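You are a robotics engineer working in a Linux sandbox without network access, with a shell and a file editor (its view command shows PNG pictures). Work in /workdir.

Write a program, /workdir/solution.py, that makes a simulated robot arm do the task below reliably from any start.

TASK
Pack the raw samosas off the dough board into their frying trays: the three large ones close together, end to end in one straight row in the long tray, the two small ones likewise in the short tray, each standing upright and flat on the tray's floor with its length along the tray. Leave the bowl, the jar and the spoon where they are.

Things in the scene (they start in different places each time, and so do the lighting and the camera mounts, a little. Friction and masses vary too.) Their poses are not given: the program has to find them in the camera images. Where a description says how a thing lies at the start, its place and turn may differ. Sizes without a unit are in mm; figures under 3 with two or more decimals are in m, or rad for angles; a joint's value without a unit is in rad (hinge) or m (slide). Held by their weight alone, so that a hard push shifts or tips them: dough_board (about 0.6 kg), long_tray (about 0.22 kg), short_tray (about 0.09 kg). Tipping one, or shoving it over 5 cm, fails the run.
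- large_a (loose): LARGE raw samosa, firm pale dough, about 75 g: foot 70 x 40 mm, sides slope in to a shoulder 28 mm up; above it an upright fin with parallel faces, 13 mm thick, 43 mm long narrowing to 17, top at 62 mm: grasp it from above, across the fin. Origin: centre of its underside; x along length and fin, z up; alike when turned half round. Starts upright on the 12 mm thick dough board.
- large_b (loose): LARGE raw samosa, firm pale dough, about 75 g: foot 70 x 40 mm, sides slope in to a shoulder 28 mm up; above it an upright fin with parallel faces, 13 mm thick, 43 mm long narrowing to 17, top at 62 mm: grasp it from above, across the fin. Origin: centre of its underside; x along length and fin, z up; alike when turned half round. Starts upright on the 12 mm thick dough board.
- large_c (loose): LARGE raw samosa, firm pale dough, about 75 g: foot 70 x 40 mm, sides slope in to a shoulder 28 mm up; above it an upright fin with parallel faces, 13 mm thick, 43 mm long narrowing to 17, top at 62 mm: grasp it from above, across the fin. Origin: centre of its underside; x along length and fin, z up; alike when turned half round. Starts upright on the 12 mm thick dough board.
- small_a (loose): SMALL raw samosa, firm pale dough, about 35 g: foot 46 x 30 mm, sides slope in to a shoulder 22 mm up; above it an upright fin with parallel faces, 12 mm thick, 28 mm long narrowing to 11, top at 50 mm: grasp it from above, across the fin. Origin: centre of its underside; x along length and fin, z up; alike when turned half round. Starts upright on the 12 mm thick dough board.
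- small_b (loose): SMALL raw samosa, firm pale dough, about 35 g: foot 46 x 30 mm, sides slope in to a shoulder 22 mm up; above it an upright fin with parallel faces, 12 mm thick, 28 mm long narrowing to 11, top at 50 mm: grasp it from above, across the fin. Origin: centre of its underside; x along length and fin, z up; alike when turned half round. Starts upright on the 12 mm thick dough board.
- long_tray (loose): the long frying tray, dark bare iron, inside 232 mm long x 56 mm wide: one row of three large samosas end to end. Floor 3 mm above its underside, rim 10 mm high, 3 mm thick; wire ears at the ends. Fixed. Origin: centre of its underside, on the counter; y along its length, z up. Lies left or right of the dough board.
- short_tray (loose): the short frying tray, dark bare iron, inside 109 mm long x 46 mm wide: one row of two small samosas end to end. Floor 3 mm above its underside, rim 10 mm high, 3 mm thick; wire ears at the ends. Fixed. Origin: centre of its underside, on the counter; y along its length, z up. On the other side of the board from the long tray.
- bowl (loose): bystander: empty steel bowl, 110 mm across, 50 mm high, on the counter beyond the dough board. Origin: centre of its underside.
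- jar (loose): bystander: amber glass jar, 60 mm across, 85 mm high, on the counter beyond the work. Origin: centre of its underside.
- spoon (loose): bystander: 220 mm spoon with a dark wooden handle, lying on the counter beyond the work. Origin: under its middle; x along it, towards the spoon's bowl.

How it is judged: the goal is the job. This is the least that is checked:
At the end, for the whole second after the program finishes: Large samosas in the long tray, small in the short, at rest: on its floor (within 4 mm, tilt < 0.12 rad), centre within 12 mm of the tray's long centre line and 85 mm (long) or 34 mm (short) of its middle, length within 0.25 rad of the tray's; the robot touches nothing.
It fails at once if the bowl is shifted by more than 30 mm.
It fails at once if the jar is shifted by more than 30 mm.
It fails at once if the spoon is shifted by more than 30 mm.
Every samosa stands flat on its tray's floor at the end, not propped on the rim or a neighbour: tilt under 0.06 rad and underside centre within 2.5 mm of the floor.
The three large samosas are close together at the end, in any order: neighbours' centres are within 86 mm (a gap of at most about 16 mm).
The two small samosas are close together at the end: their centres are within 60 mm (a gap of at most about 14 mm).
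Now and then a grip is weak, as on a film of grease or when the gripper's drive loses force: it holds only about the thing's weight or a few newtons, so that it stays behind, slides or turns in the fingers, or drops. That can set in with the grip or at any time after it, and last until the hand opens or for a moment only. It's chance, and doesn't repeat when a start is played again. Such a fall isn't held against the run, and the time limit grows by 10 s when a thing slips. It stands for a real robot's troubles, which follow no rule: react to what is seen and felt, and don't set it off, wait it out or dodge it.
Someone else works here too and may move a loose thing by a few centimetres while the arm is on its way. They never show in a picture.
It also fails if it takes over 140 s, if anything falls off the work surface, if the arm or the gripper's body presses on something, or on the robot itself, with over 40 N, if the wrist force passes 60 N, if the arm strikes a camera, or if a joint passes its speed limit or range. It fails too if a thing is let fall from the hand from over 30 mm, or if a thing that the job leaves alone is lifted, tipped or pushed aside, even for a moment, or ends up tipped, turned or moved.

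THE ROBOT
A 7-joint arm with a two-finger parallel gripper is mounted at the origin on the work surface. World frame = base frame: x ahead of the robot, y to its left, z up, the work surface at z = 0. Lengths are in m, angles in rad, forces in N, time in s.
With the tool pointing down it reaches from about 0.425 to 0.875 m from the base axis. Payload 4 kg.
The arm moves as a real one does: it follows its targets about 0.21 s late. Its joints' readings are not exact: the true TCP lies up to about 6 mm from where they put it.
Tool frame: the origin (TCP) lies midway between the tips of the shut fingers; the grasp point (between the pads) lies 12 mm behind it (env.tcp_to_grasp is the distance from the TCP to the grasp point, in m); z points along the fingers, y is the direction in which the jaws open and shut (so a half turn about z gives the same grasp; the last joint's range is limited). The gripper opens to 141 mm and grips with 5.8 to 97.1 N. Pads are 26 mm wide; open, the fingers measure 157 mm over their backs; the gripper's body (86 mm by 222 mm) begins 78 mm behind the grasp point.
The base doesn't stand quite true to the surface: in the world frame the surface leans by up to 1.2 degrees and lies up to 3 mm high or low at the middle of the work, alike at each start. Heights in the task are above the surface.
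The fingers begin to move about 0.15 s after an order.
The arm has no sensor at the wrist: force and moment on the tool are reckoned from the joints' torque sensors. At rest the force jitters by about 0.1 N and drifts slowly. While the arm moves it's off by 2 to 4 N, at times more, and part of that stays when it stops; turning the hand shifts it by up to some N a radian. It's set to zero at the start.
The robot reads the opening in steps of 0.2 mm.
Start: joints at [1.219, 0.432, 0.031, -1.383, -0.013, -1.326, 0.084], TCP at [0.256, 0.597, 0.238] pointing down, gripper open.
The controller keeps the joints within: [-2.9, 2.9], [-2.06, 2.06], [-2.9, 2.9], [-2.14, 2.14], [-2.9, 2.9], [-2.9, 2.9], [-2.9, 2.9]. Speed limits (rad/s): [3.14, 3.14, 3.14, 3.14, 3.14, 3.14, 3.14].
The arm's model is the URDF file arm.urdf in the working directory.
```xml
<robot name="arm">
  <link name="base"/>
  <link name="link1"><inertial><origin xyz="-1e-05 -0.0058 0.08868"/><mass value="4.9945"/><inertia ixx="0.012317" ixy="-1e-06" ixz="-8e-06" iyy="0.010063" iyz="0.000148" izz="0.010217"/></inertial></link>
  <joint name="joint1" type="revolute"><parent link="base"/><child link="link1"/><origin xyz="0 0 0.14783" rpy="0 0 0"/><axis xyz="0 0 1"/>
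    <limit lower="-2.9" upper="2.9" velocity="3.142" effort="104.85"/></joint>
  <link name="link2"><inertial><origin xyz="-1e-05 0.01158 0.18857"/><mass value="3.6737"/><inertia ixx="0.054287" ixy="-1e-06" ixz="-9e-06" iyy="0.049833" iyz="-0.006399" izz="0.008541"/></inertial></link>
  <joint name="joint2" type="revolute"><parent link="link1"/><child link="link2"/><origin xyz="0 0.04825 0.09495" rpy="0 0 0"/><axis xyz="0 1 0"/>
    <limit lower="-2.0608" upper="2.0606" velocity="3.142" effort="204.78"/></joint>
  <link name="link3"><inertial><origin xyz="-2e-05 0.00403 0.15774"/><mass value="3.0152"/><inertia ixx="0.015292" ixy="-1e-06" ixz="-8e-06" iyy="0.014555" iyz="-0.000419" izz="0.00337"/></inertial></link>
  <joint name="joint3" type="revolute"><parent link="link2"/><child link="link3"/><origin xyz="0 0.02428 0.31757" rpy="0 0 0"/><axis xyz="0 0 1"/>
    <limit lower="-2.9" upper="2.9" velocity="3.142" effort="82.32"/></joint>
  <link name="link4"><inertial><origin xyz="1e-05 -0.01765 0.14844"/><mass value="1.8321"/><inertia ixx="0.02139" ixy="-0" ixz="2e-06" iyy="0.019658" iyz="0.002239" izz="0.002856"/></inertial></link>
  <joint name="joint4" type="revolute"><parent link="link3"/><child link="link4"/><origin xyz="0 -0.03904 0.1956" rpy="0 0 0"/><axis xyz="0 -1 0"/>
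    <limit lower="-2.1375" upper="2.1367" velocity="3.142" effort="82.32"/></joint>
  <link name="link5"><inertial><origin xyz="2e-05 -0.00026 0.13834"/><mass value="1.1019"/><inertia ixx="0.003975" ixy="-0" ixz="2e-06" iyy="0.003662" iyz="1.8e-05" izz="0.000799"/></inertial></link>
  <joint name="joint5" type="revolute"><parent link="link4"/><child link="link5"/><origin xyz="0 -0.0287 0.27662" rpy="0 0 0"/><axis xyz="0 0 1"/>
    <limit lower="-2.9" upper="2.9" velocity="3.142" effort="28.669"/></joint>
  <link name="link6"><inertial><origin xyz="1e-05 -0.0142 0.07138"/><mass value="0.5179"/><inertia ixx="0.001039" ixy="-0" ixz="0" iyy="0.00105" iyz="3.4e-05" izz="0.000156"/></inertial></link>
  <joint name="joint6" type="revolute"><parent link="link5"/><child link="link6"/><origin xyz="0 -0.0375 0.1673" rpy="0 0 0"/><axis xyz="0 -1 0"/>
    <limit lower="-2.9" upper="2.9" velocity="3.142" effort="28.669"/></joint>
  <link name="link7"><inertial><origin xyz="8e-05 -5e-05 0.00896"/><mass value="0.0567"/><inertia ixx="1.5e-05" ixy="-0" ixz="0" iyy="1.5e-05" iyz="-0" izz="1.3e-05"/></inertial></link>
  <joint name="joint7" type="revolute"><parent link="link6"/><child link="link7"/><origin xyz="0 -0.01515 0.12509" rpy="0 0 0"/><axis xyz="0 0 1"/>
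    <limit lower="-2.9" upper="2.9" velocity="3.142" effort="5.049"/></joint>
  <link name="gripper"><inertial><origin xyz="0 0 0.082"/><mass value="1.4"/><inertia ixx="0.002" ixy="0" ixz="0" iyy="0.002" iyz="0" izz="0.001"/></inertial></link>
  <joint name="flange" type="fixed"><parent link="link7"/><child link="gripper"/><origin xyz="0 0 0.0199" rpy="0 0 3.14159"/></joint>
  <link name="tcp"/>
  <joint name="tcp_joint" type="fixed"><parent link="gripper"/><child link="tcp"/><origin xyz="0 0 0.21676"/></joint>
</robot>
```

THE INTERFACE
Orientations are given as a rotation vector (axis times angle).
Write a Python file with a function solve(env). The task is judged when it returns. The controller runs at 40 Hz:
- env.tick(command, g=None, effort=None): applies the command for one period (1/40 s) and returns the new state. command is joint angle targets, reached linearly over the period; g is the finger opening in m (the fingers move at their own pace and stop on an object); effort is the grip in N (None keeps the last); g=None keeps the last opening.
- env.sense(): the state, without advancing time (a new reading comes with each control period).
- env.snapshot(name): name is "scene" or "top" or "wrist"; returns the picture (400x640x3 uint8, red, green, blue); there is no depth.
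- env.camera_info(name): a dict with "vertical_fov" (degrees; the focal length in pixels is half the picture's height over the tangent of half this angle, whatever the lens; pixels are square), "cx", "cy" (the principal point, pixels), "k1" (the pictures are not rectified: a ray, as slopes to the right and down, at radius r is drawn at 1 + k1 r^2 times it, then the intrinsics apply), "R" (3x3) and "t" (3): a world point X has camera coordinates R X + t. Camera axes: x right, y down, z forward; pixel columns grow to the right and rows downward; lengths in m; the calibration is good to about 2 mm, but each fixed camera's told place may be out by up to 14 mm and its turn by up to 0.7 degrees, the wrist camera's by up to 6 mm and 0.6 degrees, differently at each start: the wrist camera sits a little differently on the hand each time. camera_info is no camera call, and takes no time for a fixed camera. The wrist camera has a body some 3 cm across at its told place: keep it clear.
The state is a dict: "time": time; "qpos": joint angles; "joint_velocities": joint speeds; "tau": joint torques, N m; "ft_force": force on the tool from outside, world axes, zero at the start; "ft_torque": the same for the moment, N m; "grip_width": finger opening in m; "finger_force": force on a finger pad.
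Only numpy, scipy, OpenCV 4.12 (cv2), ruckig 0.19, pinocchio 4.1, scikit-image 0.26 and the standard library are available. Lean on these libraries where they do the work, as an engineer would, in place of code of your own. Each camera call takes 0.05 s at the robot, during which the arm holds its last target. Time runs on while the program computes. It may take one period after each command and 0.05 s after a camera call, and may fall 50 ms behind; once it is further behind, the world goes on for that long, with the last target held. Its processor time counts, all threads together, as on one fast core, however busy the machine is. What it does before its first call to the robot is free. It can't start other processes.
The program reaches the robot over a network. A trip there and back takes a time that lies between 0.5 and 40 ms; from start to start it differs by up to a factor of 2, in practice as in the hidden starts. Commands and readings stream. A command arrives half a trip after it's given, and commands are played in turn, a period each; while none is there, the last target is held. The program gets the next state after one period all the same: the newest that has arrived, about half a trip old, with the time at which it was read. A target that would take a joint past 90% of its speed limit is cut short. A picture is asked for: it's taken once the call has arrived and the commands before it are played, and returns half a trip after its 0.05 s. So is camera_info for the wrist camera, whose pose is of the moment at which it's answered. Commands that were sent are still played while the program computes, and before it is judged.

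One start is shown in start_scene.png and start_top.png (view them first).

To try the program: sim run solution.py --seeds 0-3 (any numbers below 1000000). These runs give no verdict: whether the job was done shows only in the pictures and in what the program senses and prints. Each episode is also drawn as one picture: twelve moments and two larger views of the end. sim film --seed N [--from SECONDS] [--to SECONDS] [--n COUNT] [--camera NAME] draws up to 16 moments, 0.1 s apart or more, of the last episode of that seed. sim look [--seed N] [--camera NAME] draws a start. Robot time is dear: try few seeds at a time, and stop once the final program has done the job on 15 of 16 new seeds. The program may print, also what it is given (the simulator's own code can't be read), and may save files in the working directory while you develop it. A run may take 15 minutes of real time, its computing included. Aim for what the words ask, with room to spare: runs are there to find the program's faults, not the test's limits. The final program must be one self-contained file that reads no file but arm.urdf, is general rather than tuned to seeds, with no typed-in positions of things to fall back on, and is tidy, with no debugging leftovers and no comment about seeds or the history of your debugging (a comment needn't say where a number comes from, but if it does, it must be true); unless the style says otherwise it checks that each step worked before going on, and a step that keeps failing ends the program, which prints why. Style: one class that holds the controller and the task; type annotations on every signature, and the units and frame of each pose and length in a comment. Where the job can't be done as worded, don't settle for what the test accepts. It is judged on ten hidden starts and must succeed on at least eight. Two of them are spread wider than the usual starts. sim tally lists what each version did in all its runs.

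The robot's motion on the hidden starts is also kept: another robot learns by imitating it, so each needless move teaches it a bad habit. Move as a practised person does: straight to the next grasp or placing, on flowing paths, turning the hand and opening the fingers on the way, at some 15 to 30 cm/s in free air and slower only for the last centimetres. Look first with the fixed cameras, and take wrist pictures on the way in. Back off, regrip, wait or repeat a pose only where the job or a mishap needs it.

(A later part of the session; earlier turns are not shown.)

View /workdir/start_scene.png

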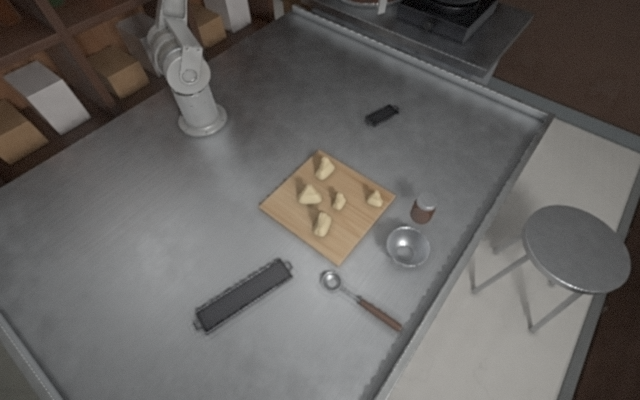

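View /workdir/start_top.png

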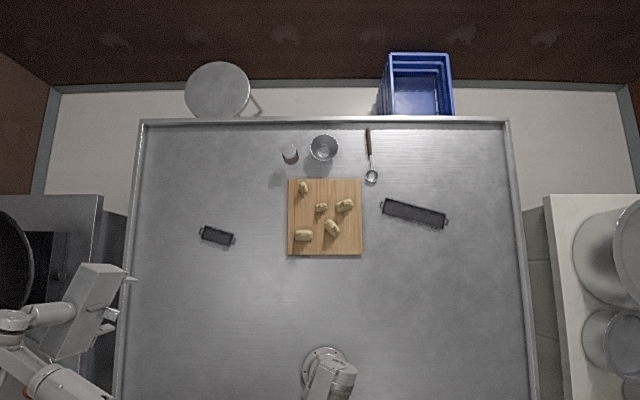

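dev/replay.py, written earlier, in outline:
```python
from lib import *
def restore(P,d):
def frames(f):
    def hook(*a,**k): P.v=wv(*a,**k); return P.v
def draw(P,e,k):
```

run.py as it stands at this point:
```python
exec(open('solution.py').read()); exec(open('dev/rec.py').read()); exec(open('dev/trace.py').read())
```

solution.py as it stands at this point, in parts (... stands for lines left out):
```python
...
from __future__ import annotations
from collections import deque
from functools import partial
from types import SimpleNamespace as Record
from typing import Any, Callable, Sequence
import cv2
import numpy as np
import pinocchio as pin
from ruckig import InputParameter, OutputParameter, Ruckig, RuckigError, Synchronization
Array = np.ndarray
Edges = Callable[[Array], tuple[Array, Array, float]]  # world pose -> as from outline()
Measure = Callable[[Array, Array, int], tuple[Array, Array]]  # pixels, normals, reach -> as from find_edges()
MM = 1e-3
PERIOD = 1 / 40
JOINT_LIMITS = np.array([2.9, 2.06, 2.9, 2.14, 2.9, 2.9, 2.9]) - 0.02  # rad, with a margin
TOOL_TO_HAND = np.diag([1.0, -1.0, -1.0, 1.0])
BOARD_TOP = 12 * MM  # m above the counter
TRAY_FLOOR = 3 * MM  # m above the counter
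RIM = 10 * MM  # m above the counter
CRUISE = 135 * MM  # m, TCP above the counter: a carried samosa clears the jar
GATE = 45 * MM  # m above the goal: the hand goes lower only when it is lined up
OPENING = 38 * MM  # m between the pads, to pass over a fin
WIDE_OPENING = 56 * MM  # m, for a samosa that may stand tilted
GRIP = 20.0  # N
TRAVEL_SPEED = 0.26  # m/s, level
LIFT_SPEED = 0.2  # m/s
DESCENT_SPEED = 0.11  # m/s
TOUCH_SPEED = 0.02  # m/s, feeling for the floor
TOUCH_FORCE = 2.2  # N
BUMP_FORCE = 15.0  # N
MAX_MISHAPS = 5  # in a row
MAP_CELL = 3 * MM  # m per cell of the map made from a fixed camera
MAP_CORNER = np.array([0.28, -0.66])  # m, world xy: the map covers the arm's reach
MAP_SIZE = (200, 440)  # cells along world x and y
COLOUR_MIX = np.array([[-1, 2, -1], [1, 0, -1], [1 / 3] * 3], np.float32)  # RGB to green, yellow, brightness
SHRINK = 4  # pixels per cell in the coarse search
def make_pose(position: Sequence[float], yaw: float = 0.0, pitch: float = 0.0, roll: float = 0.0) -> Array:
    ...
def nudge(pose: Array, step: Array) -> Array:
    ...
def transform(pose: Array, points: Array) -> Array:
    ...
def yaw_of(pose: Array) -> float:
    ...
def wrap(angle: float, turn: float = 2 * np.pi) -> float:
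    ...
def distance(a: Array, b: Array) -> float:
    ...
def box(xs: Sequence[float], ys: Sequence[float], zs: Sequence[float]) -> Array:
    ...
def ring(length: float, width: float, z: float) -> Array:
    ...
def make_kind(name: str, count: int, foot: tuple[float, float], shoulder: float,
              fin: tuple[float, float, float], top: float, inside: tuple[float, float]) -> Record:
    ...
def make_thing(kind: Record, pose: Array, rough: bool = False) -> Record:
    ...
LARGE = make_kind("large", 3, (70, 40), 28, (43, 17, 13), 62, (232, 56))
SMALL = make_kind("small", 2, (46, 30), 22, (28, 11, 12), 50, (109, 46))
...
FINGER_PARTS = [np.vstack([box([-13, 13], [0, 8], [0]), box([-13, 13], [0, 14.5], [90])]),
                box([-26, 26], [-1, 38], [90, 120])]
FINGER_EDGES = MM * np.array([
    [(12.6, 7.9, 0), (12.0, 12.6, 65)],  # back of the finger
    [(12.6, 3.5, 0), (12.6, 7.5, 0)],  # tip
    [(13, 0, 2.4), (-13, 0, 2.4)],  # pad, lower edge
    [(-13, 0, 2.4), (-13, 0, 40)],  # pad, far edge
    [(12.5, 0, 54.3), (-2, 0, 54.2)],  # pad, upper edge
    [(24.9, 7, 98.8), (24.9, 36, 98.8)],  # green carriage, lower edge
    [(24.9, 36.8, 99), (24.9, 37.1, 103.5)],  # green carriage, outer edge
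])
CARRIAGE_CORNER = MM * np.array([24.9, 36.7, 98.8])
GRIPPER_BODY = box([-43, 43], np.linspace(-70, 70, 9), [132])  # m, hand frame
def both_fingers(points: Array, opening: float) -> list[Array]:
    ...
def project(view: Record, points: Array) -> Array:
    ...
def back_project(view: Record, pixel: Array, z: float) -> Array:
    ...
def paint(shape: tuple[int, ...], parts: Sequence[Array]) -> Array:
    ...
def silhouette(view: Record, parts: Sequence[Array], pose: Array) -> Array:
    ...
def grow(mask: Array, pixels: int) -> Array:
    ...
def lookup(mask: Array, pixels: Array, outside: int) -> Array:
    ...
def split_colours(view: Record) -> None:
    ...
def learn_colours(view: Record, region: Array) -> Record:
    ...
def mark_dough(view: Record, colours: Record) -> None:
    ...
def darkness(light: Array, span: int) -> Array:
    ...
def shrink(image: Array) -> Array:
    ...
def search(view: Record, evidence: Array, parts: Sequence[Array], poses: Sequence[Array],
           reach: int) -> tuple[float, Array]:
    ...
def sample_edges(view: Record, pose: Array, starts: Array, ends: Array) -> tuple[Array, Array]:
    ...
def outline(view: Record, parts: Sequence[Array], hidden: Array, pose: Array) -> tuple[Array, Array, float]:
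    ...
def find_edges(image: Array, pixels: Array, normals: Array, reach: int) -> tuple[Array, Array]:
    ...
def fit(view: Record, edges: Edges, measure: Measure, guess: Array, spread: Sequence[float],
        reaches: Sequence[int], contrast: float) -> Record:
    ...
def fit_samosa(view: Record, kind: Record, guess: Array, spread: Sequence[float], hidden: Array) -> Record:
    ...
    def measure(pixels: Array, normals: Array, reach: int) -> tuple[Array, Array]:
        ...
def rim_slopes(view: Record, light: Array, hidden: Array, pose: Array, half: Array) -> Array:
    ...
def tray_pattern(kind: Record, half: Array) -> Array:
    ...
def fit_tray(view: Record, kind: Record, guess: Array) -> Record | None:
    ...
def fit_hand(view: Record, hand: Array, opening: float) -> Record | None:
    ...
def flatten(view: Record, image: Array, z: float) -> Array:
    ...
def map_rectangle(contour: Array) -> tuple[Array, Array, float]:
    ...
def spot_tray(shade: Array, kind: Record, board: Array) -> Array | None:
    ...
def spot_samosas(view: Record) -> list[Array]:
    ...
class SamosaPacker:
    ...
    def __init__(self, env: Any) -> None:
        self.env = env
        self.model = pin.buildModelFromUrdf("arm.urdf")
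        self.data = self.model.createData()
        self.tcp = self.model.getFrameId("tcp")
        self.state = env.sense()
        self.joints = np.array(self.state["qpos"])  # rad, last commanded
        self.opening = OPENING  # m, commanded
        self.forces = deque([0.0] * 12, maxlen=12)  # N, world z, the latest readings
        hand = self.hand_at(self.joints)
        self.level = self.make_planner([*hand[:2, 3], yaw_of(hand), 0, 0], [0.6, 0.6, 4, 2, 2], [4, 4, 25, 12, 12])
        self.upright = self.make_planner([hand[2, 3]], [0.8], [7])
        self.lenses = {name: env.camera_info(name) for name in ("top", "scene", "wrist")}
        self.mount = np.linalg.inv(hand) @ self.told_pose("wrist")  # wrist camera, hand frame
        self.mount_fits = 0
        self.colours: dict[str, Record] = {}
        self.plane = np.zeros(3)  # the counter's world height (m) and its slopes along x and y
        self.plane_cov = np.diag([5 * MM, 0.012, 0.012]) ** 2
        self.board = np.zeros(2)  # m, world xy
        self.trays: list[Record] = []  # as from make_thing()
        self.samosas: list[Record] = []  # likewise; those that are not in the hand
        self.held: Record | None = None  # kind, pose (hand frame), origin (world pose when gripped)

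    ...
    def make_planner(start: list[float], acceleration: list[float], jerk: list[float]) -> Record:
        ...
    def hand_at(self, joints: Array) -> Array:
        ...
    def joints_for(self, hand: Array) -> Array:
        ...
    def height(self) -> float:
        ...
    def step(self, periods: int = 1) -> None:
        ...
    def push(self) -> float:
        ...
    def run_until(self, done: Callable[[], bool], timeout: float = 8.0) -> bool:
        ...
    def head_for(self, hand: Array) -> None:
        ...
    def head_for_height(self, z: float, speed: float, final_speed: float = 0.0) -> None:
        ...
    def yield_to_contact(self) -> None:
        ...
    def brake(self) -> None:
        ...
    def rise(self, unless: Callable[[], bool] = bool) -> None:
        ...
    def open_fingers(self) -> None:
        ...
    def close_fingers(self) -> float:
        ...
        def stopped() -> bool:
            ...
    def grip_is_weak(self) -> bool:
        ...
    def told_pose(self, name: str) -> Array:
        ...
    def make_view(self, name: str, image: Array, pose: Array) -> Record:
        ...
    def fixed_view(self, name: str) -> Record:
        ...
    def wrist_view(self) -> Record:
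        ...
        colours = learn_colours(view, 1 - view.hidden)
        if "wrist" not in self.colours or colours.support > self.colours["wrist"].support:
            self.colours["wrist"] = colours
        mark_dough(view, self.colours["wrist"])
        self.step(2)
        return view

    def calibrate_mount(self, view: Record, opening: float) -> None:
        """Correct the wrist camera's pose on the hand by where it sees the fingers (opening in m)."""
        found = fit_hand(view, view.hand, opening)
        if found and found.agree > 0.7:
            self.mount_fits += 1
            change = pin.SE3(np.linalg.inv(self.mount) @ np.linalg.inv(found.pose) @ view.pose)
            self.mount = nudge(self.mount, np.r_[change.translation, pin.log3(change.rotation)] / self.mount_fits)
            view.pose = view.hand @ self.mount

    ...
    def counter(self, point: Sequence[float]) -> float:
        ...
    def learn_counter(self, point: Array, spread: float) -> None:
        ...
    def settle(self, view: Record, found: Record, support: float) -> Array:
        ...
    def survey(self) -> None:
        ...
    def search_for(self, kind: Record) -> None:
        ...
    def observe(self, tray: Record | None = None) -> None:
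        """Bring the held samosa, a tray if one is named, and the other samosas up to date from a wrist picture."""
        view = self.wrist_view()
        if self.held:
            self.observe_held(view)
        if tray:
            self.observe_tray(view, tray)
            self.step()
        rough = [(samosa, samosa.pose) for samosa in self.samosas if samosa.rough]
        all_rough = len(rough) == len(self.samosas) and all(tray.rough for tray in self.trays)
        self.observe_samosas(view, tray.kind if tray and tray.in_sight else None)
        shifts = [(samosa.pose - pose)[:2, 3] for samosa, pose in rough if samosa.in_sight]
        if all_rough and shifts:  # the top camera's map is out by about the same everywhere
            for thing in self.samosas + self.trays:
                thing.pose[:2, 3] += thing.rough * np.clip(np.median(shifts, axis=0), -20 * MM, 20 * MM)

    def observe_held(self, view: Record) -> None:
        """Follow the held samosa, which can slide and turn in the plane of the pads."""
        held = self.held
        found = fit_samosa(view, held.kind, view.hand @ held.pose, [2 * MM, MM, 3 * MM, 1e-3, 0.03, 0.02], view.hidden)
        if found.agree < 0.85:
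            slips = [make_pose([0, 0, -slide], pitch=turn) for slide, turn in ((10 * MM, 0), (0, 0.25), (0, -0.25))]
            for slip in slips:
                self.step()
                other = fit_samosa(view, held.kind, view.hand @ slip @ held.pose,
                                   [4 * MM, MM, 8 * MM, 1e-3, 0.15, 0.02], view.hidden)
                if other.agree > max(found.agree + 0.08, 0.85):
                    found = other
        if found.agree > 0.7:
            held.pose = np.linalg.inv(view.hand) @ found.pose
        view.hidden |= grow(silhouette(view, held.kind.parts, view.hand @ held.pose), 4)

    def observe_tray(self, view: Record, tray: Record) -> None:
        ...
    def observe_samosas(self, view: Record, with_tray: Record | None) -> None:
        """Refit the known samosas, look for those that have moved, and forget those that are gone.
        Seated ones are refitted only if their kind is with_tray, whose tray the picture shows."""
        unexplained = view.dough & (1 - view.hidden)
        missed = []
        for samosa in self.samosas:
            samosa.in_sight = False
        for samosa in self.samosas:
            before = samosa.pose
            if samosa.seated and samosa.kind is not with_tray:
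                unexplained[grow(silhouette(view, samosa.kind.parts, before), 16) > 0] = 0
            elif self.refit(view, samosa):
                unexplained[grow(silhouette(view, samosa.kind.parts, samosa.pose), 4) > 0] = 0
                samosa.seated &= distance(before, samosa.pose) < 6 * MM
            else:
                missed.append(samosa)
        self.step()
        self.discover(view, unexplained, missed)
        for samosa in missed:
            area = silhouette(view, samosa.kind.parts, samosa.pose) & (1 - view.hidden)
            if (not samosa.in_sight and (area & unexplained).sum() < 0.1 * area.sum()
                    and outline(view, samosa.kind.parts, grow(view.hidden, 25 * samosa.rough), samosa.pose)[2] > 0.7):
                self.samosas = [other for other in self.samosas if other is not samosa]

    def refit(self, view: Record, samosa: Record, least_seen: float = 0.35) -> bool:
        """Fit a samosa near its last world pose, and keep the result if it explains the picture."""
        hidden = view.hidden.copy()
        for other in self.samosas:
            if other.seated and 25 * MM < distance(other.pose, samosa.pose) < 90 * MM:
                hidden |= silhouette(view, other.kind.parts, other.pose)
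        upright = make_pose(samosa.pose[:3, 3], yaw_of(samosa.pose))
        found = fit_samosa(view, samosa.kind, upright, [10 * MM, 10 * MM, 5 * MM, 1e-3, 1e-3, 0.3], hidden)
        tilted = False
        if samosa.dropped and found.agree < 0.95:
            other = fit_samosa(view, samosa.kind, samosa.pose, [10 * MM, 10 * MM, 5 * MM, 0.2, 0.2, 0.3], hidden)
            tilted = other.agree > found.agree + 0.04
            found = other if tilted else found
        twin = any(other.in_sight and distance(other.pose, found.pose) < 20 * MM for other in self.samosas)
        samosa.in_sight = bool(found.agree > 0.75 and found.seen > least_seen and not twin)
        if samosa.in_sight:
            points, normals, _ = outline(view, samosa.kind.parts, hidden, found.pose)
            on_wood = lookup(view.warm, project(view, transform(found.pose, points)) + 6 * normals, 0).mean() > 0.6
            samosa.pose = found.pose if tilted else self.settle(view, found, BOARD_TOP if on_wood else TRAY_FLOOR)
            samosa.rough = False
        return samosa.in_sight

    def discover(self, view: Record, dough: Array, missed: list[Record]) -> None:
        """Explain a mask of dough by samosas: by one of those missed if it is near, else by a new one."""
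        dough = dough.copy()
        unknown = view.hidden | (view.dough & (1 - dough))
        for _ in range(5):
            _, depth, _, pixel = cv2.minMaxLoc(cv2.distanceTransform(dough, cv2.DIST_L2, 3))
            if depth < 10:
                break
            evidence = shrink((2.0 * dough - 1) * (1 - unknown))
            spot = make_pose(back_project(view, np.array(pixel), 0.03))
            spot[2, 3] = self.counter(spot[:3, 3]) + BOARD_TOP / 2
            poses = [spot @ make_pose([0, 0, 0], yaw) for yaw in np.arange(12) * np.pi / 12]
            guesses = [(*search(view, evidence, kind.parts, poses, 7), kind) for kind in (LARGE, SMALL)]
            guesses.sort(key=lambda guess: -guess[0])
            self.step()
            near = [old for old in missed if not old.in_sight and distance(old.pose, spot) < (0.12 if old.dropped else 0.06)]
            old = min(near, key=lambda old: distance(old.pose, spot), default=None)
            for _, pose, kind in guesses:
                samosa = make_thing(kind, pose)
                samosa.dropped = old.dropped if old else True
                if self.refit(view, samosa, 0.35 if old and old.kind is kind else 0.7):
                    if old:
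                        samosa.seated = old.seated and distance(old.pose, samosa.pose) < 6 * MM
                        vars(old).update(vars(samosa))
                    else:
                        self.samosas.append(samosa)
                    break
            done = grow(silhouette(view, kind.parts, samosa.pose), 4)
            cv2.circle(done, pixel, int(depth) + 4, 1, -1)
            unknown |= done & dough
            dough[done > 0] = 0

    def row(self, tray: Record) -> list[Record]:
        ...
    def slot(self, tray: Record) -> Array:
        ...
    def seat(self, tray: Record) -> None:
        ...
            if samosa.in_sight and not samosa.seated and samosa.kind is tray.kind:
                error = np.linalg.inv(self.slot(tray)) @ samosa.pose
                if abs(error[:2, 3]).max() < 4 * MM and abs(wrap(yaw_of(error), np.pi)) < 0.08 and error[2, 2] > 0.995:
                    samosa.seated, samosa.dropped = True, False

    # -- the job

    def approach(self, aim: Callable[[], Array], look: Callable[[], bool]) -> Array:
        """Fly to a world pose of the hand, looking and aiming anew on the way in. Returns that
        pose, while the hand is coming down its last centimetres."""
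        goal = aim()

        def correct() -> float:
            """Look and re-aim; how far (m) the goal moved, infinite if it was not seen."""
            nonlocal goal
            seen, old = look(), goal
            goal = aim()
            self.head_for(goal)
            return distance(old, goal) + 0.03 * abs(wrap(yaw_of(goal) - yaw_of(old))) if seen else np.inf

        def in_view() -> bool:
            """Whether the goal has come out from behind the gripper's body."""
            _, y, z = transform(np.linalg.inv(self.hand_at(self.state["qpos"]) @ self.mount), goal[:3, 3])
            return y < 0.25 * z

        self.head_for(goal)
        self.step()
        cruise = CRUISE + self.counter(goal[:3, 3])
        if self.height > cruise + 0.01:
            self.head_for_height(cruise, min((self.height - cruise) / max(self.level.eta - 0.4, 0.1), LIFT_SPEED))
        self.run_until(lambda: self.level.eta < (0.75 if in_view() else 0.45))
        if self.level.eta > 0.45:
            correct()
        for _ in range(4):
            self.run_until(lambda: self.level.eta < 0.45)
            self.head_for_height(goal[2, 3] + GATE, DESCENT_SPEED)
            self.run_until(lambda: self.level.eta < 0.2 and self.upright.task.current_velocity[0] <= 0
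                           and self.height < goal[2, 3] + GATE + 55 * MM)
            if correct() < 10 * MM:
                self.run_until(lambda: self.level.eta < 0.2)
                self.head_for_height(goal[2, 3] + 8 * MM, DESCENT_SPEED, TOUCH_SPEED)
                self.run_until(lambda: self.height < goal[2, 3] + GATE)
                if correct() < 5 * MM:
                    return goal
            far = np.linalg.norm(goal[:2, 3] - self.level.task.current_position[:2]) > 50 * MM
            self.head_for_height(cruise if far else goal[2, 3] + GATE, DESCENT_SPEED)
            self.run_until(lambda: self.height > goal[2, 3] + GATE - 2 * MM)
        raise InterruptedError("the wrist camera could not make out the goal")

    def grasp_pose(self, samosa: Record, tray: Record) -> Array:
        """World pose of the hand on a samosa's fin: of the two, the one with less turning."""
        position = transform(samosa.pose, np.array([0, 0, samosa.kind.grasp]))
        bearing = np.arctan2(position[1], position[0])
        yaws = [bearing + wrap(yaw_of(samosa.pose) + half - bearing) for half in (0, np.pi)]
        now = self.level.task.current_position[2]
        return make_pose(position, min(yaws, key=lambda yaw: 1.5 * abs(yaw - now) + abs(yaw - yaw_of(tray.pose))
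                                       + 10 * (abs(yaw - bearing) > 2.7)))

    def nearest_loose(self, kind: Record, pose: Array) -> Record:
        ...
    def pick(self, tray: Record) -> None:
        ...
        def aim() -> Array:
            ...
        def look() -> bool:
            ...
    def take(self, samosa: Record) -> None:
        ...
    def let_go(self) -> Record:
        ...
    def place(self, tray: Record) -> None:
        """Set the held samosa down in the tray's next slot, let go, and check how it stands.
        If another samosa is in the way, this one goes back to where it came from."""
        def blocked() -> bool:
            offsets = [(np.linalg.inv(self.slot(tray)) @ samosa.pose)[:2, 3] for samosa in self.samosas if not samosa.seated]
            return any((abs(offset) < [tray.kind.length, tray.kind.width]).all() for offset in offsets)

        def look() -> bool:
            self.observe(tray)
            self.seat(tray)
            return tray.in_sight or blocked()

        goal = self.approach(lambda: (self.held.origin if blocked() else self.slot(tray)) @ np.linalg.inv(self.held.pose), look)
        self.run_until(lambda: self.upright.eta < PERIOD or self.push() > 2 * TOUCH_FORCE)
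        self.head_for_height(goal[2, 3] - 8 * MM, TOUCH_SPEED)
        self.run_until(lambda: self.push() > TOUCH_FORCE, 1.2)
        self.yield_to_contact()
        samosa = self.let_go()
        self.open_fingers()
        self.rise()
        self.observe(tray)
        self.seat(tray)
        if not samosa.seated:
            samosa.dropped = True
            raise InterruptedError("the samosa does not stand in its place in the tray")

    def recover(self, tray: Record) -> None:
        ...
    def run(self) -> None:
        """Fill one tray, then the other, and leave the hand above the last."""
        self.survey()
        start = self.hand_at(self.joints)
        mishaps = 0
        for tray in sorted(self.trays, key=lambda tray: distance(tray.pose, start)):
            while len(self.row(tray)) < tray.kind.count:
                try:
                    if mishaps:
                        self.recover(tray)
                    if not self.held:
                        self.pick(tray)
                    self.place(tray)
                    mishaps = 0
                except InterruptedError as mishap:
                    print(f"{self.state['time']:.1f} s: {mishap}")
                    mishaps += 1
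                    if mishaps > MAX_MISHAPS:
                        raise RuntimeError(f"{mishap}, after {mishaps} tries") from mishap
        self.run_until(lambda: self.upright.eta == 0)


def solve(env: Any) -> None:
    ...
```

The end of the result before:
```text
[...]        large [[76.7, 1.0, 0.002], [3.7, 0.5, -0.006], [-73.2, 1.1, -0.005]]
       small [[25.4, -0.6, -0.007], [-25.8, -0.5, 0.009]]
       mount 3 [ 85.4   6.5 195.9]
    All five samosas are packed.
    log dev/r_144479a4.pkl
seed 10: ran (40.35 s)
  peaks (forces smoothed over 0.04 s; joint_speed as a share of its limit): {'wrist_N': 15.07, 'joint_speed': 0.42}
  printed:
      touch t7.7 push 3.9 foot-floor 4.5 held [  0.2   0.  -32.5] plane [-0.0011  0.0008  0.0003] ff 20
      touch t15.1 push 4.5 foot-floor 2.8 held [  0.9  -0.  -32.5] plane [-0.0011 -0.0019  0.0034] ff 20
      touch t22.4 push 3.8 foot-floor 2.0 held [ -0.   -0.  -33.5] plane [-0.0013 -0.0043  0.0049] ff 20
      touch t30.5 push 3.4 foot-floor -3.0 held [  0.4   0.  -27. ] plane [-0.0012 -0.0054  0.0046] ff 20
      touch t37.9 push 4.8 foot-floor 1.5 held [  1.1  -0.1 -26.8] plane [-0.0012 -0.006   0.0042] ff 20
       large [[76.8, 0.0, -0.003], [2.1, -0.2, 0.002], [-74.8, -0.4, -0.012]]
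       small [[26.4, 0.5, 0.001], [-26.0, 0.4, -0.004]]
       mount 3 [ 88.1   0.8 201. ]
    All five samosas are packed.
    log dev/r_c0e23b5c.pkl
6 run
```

```bash
cd /workdir; cat > dev/path.py <<'E'
from replay import *
f=sys.argv[1]; a,b=map(int,sys.argv[2:4])
for k,e,P,tr in frames(f):
    if k>=b: break
    h=P.hand_at(e.st['qpos']); P.observe(tr)
    if k>=a: print(k,round(e.st['time'],2),(h[:3,3]*1e3).round(),round(yaw_of(h),2),' '.join(f"{x.kind.name[0]}{'*'*x.seated}{'d'*x.dropped}{'r'*x.rough}{'+'*x.in_sight}{(x.pose[:2,3]*1e3).round().astype(int)}{wrap(yaw_of(x.pose),np.pi):.2f}" for x in P.samosas))
E
for f in 61340889 f35a5fa2 144479a4; do python3 dev/path.py dev/r_$f.pkl 0 17; done; python3 dev/replay.py dev/r_61340889.pkl 0 20
```

View /workdir/dev/m.png

```text
0 2.46 [404. 149. 152.] 2.33 lr[448 -58]0.06 lr[614  21]0.86 lr[535  43]1.31 sr[432  60]-0.59 sr[548 -75]0.89
1 2.75 [424.  84. 142.] 2.47 lr[448 -58]0.06 lr[614  21]0.86 lr[535  43]1.31 sr[432  60]-0.59 sr[548 -75]0.89
2 2.97 [431.  61. 137.] 2.53 lr[460 -78]0.06 lr[625   1]0.86 lr[547  23]1.31 s+[443  32]-0.33 sr[560 -95]0.89
3 13.16 [443.  32.  83.] -0.33 l+[460 -83]-0.01 lr[625   1]0.86 l+[546  23]1.35 s+[440  39]-0.33 sr[560 -95]0.89
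4 13.53 [443.  32.  83.] -0.33 l+[460 -83]-0.02 lr[625   1]0.86 l+[546  23]1.37 s+[440  39]-0.35 sr[560 -95]0.89
5 16.32 [512. 259. 133.] 0.94 l[460 -83]-0.02 lr[625   1]0.86 l[546  23]1.37 sr[560 -95]0.89
6 16.88 [551. 389. 132.] 1.68 l[460 -83]-0.02 lr[625   1]0.86 l[546  23]1.37 sr[560 -95]0.89
7 17.29 [564. 418.  98.] 1.85 l[460 -83]-0.02 lr[625   1]0.86 l[546  23]1.37 sr[560 -95]0.89
8 19.03 [564. 415.  41.] 1.85 l[460 -83]-0.02 lr[625   1]0.86 l[546  23]1.37 sr[560 -95]0.89 s+[566 418]-1.28
9 21.57 [559. -69. 136.] 0.98 l+[458 -84]-0.04 l+[626   0]0.84 l+[543  23]1.38 s+[558 -99]0.68 s*[566 418]-1.28
10 22.22 [559. -94.  86.] 0.82 l[458 -84]-0.04 l+[626   0]0.84 l+[543  23]1.35 s+[558 -99]0.68 s*[566 418]-1.28
11 22.53 [559. -96.  82.] 0.7 l[458 -84]-0.04 l+[626   1]0.84 l+[543  23]1.36 s+[557 -99]0.66 s*[566 418]-1.28
12 25.69 [571. 205. 134.] 1.43 l[458 -84]-0.04 l[626   1]0.84 l[543  23]1.36 s*[564 416]-1.26
13 26.41 [577. 359. 131.] 1.8 l[458 -84]-0.04 l[626   1]0.84 l[543  23]1.36 s*+[566 418]-1.29
14 26.82 [580. 367.  96.] 1.86 l[458 -84]-0.04 l[626   1]0.84 l[543  23]1.36 s*+[566 419]-1.28
15 28.57 [579. 366.  41.] 1.86 l[458 -84]-0.04 l[626   1]0.84 l[543  23]1.36 s*+[566 419]-1.28 s+[581 370]-1.28
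16 30.63 [492.  12. 139.] 0.4 l+[458 -86]0.05 l+[627  -1]0.81 l+[545  22]1.36 s*[566 419]-1.28 s*[581 370]-1.28
0 2.51 [426. 143. 154.] 2.52 lr[554 -96]0.46 lr[459  51]-0.36 lr[556  20]0.82 sr[644   8]0.96 sr[536  93]0.66
1 2.8 [448.  76. 142.] 2.68 lr[557 -98]0.46 l+[461  49]-0.32 lr[558  18]0.82 sr[646   5]0.96 sr[538  91]0.66
2 5.31 [459.  52.  91.] -0.11 l+[556 -99]0.49 l+[458  50]-0.32 l+[559  20]0.88 sr[646   5]0.96 s+[536  91]0.75
3 5.58 [459.  52.  90.] -0.29 l+[ 554 -100]0.49 l+[458  50]-0.32 l+[558  19]0.87 sr[646   5]0.96 s+[536  91]0.74
4 8.22 [502. 242. 135.] 0.71 l[ 554 -100]0.49 l+[555  26]0.05 sr[646   5]0.96 s+[538  86]0.76
5 8.96 [536. 397. 133.] 1.5 l[ 554 -100]0.49 l[555  26]0.05 sr[646   5]0.96 s[538  86]0.76
6 9.35 [544. 406. 102.] 1.57 l[ 554 -100]0.49 l[555  26]0.05 sr[646   5]0.96 s[538  86]0.76
7 10.87 [541. 402.  43.] 1.58 l[ 554 -100]0.49 l[555  26]0.05 sr[646   5]0.96 s[538  86]0.76 l+[545 405]-1.57
8 12.48 [554. 154. 136.] 0.56 l[ 554 -100]0.49 l+[559  17]0.87 s+[648   0]1.15 s+[536  87]0.81 l*[545 405]-1.57
9 13.68 [557.  21. 134.] 0.68 l+[ 552 -101]0.48 l+[557  18]0.85 s+[646   1]1.13 s+[535  90]0.74 l*[545 405]-1.57
10 13.97 [560.  21. 114.] 0.85 l[ 552 -101]0.48 l+[557  18]0.86 s+[647   1]1.13 s+[536  89]0.75 l*[545 405]-1.57
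11 16.31 [551. 166. 136.] 1.2 l[ 552 -101]0.48 s[647   1]1.13 s[536  89]0.75 l*[542 403]-1.56
12 17.02 [545. 321. 134.] 1.5 l[ 552 -101]0.48 s[647   1]1.13 s[536  89]0.75 l*+[544 405]-1.57
13 17.41 [543. 328. 101.] 1.58 l[ 552 -101]0.48 s[647   1]1.13 s[536  89]0.75 l*+[544 406]-1.56
14 18.9 [542. 327.  44.] 1.58 l[ 552 -101]0.48 s[647   1]1.13 s[536  89]0.75 l*+[544 406]-1.56 l+[545 329]-1.56
15 20.81 [551.  -1. 135.] 0.78 l+[553 -99]0.48 s+[646   4]1.11 s+[534  92]0.74 l*[544 406]-1.56 l*[545 329]-1.56
16 21.27 [549. -94. 134.] 0.54 l+[ 552 -100]0.47 s+[646   2]1.09 s+[535  91]0.75 l*[544 406]-1.56 l*[545 329]-1.56
0 2.29 [494. 236. 163.] 1.19 lr[480  89]1.24 lr[525  -2]-0.72 lr[648  28]0.47 sr[667 -46]-0.33 sr[582 103]1.20
1 2.81 [558. 130. 138.] 1.19 l+[464  77]1.35 lr[510 -14]-0.72 l+[636  16]0.57 sr[653 -57]-0.33 s+[567  93]1.12
2 11.05 [567.  93.  82.] 1.12 l+[461  78]1.25 lr[510 -14]-0.72 l+[635  16]0.57 sr[653 -57]-0.33 s+[566  94]1.14
3 11.32 [567.  93.  82.] 1.12 l+[462  78]1.26 lr[510 -14]-0.72 l+[635  17]0.56 sr[653 -57]-0.33 s+[566  94]1.14
4 13.51 [581. 178. 135.] 1.22 l[462  78]1.26 lr[510 -14]-0.72 l[635  17]0.56 sr[653 -57]-0.33
5 14.07 [595. 314. 134.] 1.29 l[462  78]1.26 lr[510 -14]-0.72 l[635  17]0.56 sr[653 -57]-0.33
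6 14.52 [606. 343.  96.] 1.32 l[462  78]1.26 lr[510 -14]-0.72 l[635  17]0.56 sr[653 -57]-0.33
7 16.11 [603. 338.  39.] 1.31 l[462  78]1.26 lr[510 -14]-0.72 l[635  17]0.56 sr[653 -57]-0.33 s+[606 341]1.32
8 17.65 [636. 111. 136.] 0.36 l[462  78]1.26 lr[510 -14]-0.72 l+[634  15]0.57 s+[652 -58]-0.44 s*[606 341]1.32
9 18.24 [646. -34. 136.] -0.28 l[462  78]1.26 lr[510 -14]-0.72 l+[633  18]0.54 s+[651 -55]-0.41 s*[606 341]1.32
10 18.64 [652. -60. 104.] -0.44 l[462  78]1.26 lr[510 -14]-0.72 l+[632  19]0.55 s+[651 -55]-0.40 s*[606 341]1.32
11 21.33 [650. -55. 107.] -0.4 l[462  78]1.26 lr[510 -14]-0.72 l+[632  19]0.55 s*[606 341]1.32 sd+[649 -56]-0.40
12 21.75 [653. -55. 107.] -0.4 l[462  78]1.26 lr[510 -14]-0.72 l+[633  19]0.55 s*[606 341]1.32 sd+[650 -56]-0.39
13 24.34 [621. 125. 135.] 0.51 l[462  78]1.26 lr[510 -14]-0.72 l+[635  17]0.58 s*+[603 344]1.35
14 24.91 [599. 262. 134.] 1.17 l[462  78]1.26 lr[510 -14]-0.72 l[635  17]0.58 s*+[606 342]1.32
15 25.32 [593. 292.  98.] 1.33 l[462  78]1.26 lr[510 -14]-0.72 l[635  17]0.58 s*+[606 341]1.31
16 27.19 [590. 289.  39.] 1.33 l[462  78]1.26 lr[510 -14]-0.72 l[635  17]0.58 s*+[606 342]1.32 s+[593 292]1.33
```

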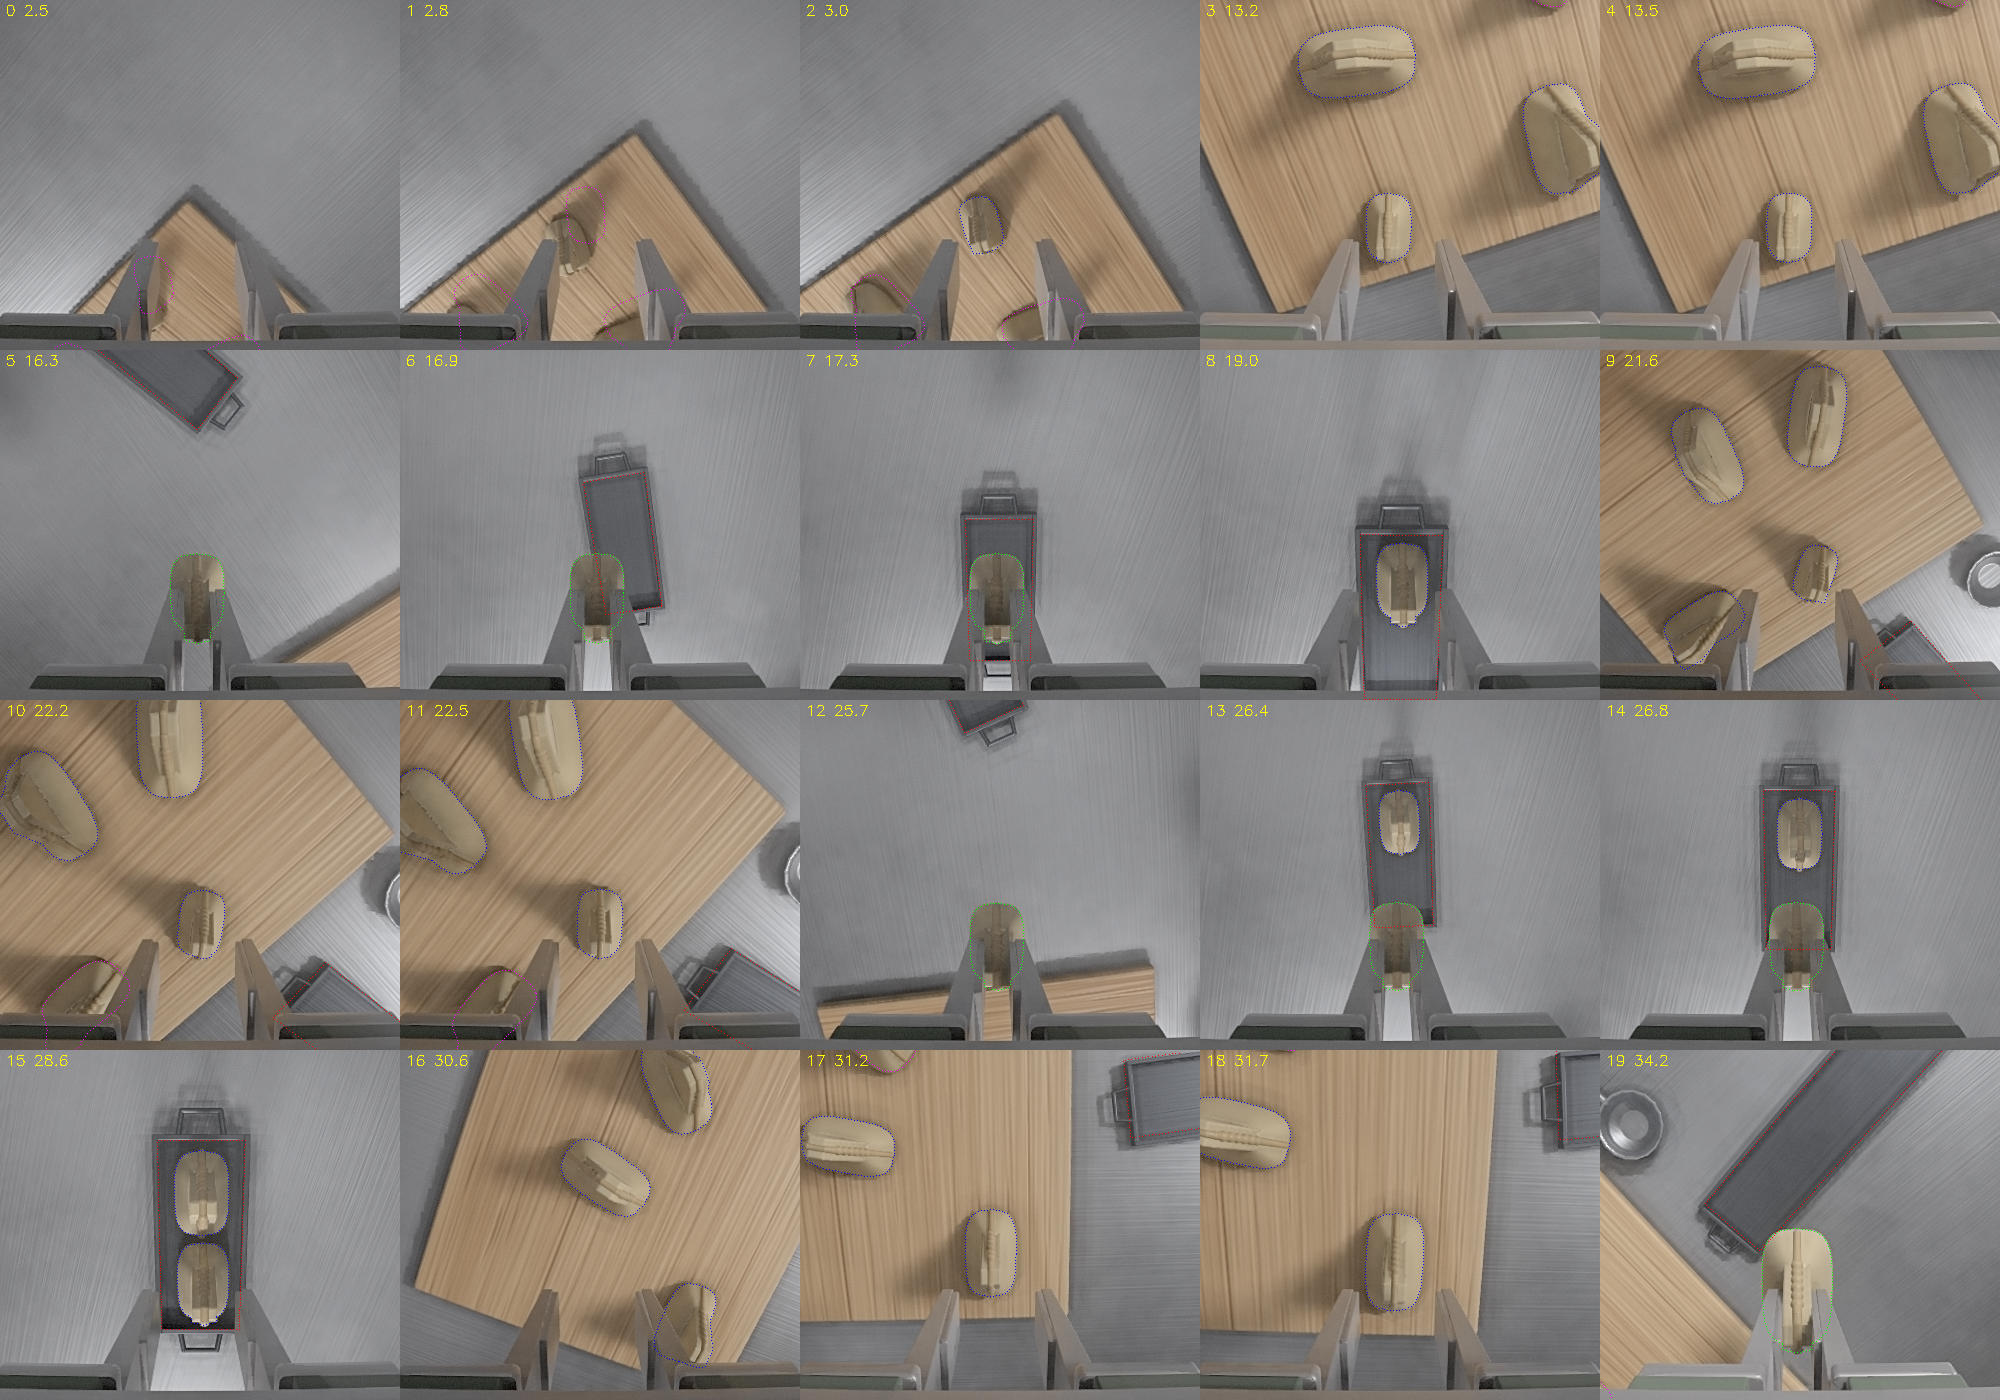

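```bash
cd /workdir; python3 - <<'E'
s=open('solution.py').read()
def rep(a,b):
    global s
    assert a in s,a
    s=s.replace(a,b)
def cut(a,b,new):
    global s
    i=s.index(a); j=s.index(b,i); s=s[:i]+new+s[j:]
rep("self.upright.task.current_velocity[0] <= 0\n","self.upright.task.current_velocity[0] < TOUCH_SPEED\n")
rep('''        return make_pose(position, min(yaws, key=lambda yaw: 1.5 * abs(yaw - now) + abs(yaw - yaw_of(tray.pose))
                                       + 10 * (abs(yaw - bearing) > 2.7)))
''','''
        def turning(yaw: float) -> float:
            """Cost (rad) of a world yaw; from afar, room is left to the last joint's limit for corrections."""
            out_of_range = abs(yaw - bearing) > (2.72 if abs(yaw - now) < 0.8 else 2.25)
            return 1.5 * abs(yaw - now) + abs(yaw - yaw_of(tray.pose)) + 20 * out_of_range

        return make_pose(position, min(yaws, key=turning))
''')
rep("def refit(self, view: Record, samosa: Record, least_seen: float = 0.35) -> bool:","def refit(self, view: Record, samosa: Record, least_seen: float) -> bool:")
rep('''and keep the result if it explains the picture."""''','''and keep the result if it explains the picture.
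        A fit that moves it needs the share least_seen of its outline in sight."""''')
rep('''        samosa.in_sight = bool(found.agree > 0.75 and found.seen > least_seen and not twin)
''','''        stayed = (distance(found.pose, samosa.pose) < 6 * MM and abs(wrap(yaw_of(found.pose) - yaw_of(samosa.pose))) < 0.12
                  and any(other is samosa for other in self.samosas))
        samosa.in_sight = bool(found.agree > 0.75 and found.seen > (0.35 if stayed else least_seen) and not twin)
''')
rep("elif self.refit(view, samosa):","elif self.refit(view, samosa, 0.6):")
rep("0.35 if old and old.kind is kind else 0.7","0.45 if old and old.kind is kind and (old.rough or old.dropped) else 0.65")
cut("        view = self.wrist_view()\n        if self.held:","    def observe_held",'''        view = self.wrist_view()
        rough = [(thing, thing.pose) for thing in self.samosas + self.trays if thing.rough]
        if self.held:
            self.observe_held(view)
        if tray:
            self.observe_tray(view, tray)
            self.step()
        self.observe_samosas(view, tray.kind if tray and tray.in_sight else None)
        shifts = [(thing.pose - pose)[:2, 3] for thing, pose in rough if not thing.rough]
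        if shifts and self.map_shifts < 2:  # the top camera's map is out by about the same everywhere
            self.map_shifts += 1
            for thing, _ in rough:
                thing.pose[:2, 3] += thing.rough * np.clip(np.median(shifts, axis=0), -25 * MM, 25 * MM)

''')
rep("        self.board = np.zeros(2)  # m, world xy\n","        self.board = np.zeros(2)  # m, world xy\n        self.map_shifts = 0\n")
cut("        def in_view()","        if self.level.eta > 0.45:",'''        self.set_off(goal)
        self.run_until(lambda: self.level.eta < (0.75 if self.sight_line(goal)[1] < 0.25 else 0.45))
''')
rep("self.head_for_height(cruise if far else goal[2, 3] + GATE, DESCENT_SPEED)","self.head_for_height(CRUISE + self.counter(goal[:3, 3]) if far else goal[2, 3] + GATE, DESCENT_SPEED)")
rep('''    def approach(self''','''    def set_off(self, goal: Array) -> None:
        """Start towards a world pose of the hand, sinking to cruising height on the way if above it."""
        self.head_for(goal)
        self.step()
        cruise = CRUISE + self.counter(goal[:3, 3])
        if self.height > cruise + 0.01:
            self.head_for_height(cruise, min((self.height - cruise) / max(self.level.eta - 0.4, 0.1), LIFT_SPEED))

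    def check_map(self, tray: Record) -> None:
        """On the way to the first samosa, correct the top camera's map by the tray that passes below."""
        def tray_in_view() -> bool:
            return bool((abs(self.sight_line(tray.pose) - [0, -0.2]) < [0.5, 0.18]).all())

        self.set_off(self.grasp_pose(self.nearest_loose(tray.kind, self.slot(tray)), tray))
        self.run_until(lambda: self.level.eta < 0.9 or tray_in_view() and self.state["grip_width"] < OPENING + MM)
        if tray_in_view():
            self.observe(tray)

    def approach(self''')
rep('''    def calibrate_mount(''','''    def sight_line(self, pose: Array) -> Array:
        """Slopes, right and down, at which the wrist camera now sees a world pose."""
        local = transform(np.linalg.inv(self.hand_at(self.state["qpos"]) @ self.mount), pose[:3, 3])
        return local[:2] / local[2]

    def calibrate_mount(''')
rep('''        mishaps = 0
        for tray in sorted(self.trays, key=lambda tray: distance(tray.pose, start)):
''','''        self.trays.sort(key=lambda tray: distance(tray.pose, start))
        self.check_map(self.trays[0])
        mishaps = 0
        for tray in self.trays:
''')
rep("goal[2, 3] + 8 * MM, DESCENT_SPEED, TOUCH_SPEED","goal[2, 3] + 10 * MM, DESCENT_SPEED, TOUCH_SPEED")
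rep("self.push() > TOUCH_FORCE, 1.2)","self.push() > TOUCH_FORCE, 1.3)")
open('solution.py','w').write(s)
E
cat > drop.py <<'E'
exec(open('solution.py').read()); exec(open('dev/rec.py').read()); exec(open('dev/trace.py').read())
import random
class Drop(Rec):
    n=0; k=0; left=0; was=False; at=None
    def tick(s,q,g=None,e=None):
        closed=g==0
        if closed and not s.was: s.n+=1; s.k=0; s.at=random.randint(42,80) if s.n%2==1 else None
        s.was=closed; s.k+=1
        if closed and s.k==s.at: s.left=8; print('inject drop',round(s.ev[-1][1]['time'],1) if s.ev[-1][0]=='tick' else '')
        if s.left: s.left-=1; g=.017
        return super().tick(q,g,e)
def solve(env):
    e=Drop(env)
    try: _solve(e)
    except Exception: print(traceback.format_exc())
    finally: e.save('d')
E
sim run drop.py --seeds 1,7 | grep -v drawn
```

```text
seed 1: ran (39.34 s, 0.07 s of it while the program computed)
  peaks (forces smoothed over 0.04 s; joint_speed as a share of its limit): {'wrist_N': 10.75, 'joint_speed': 0.43}
  printed:
    inject drop 5.3
    5.8 s: the samosa slipped out of the fingers
      touch t12.4 push 2.6 foot-floor 8.0 held [  0.5   0.2 -28. ] plane [-0.0009  0.0015  0.0025] ff 20
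    inject drop 18.5
    19.0 s: the samosa slipped out of the fingers
    22.6 s: the grip is weak
    inject drop 25.5
    26.3 s: the samosa slipped out of the fingers
    27.0 s: a small samosa is missing
    31.8 s: the fingers closed to 0 mm, not on a fin
    35.6 s: the wrist camera could not make out the goal
    38.0 s: the wrist camera could not make out the goal
       small [[25.7, -0.8, -0.004]]
       large []
       mount 3 [ 86.9   0.5 196.9]
    Stopped: the wrist camera could not make out the goal, after 6 tries
    log dev/d_61340889.pkl
seed 7: ran (61.25 s, 0.07 s of it while the program computed)
  peaks (forces smoothed over 0.04 s; joint_speed as a share of its limit): {'wrist_N': 21.45, 'joint_speed': 0.4}
  printed:
    inject drop 5.4
    5.9 s: the samosa slipped out of the fingers
      touch t12.3 push 4.6 foot-floor 4.3 held [  0.4   0.1 -33.4] plane [-0.0003  0.0029 -0.0031] ff 20
    16.6 s: the grip is weak
    17.0 s: the samosa slipped out of the fingers
      touch t23.0 push 3.6 foot-floor 4.2 held [  1.6   0.2 -31.7] plane [-0.0007  0.0028 -0.0004] ff 20
    inject drop 28.5
    29.3 s: the samosa slipped out of the fingers
    30.7 s: a large samosa is missing
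      touch t37.9 push 2.6 foot-floor 2.3 held [  0.5   0.2 -32.9] plane [-0.0013  0.0023  0.0021] ff 20
    41.6 s: the grip is weak
      touch t46.9 push 3.3 foot-floor 2.7 held [  1.   -0.1 -26.8] plane [-0.0013  0.0015  0.0027] ff 20
    inject drop 52.1
    52.6 s: the samosa slipped out of the fingers
    54.8 s: the wrist camera could not make out the goal
    56.1 s: the wrist camera could not make out the goal
    57.4 s: the wrist camera could not make out the goal
    58.6 s: the wrist camera could not make out the goal
    59.9 s: the wrist camera could not make out the goal
       large [[75.6, -0.5, -0.003], [1.8, -0.6, -0.003], [-75.5, -0.6, 0.001]]
       small [[25.0, 0.8, 0.006]]
       mount 3 [ 84.    1.9 196.5]
    Stopped: the wrist camera could not make out the goal, after 6 tries
    log dev/d_f35a5fa2.pkl
2 run
```

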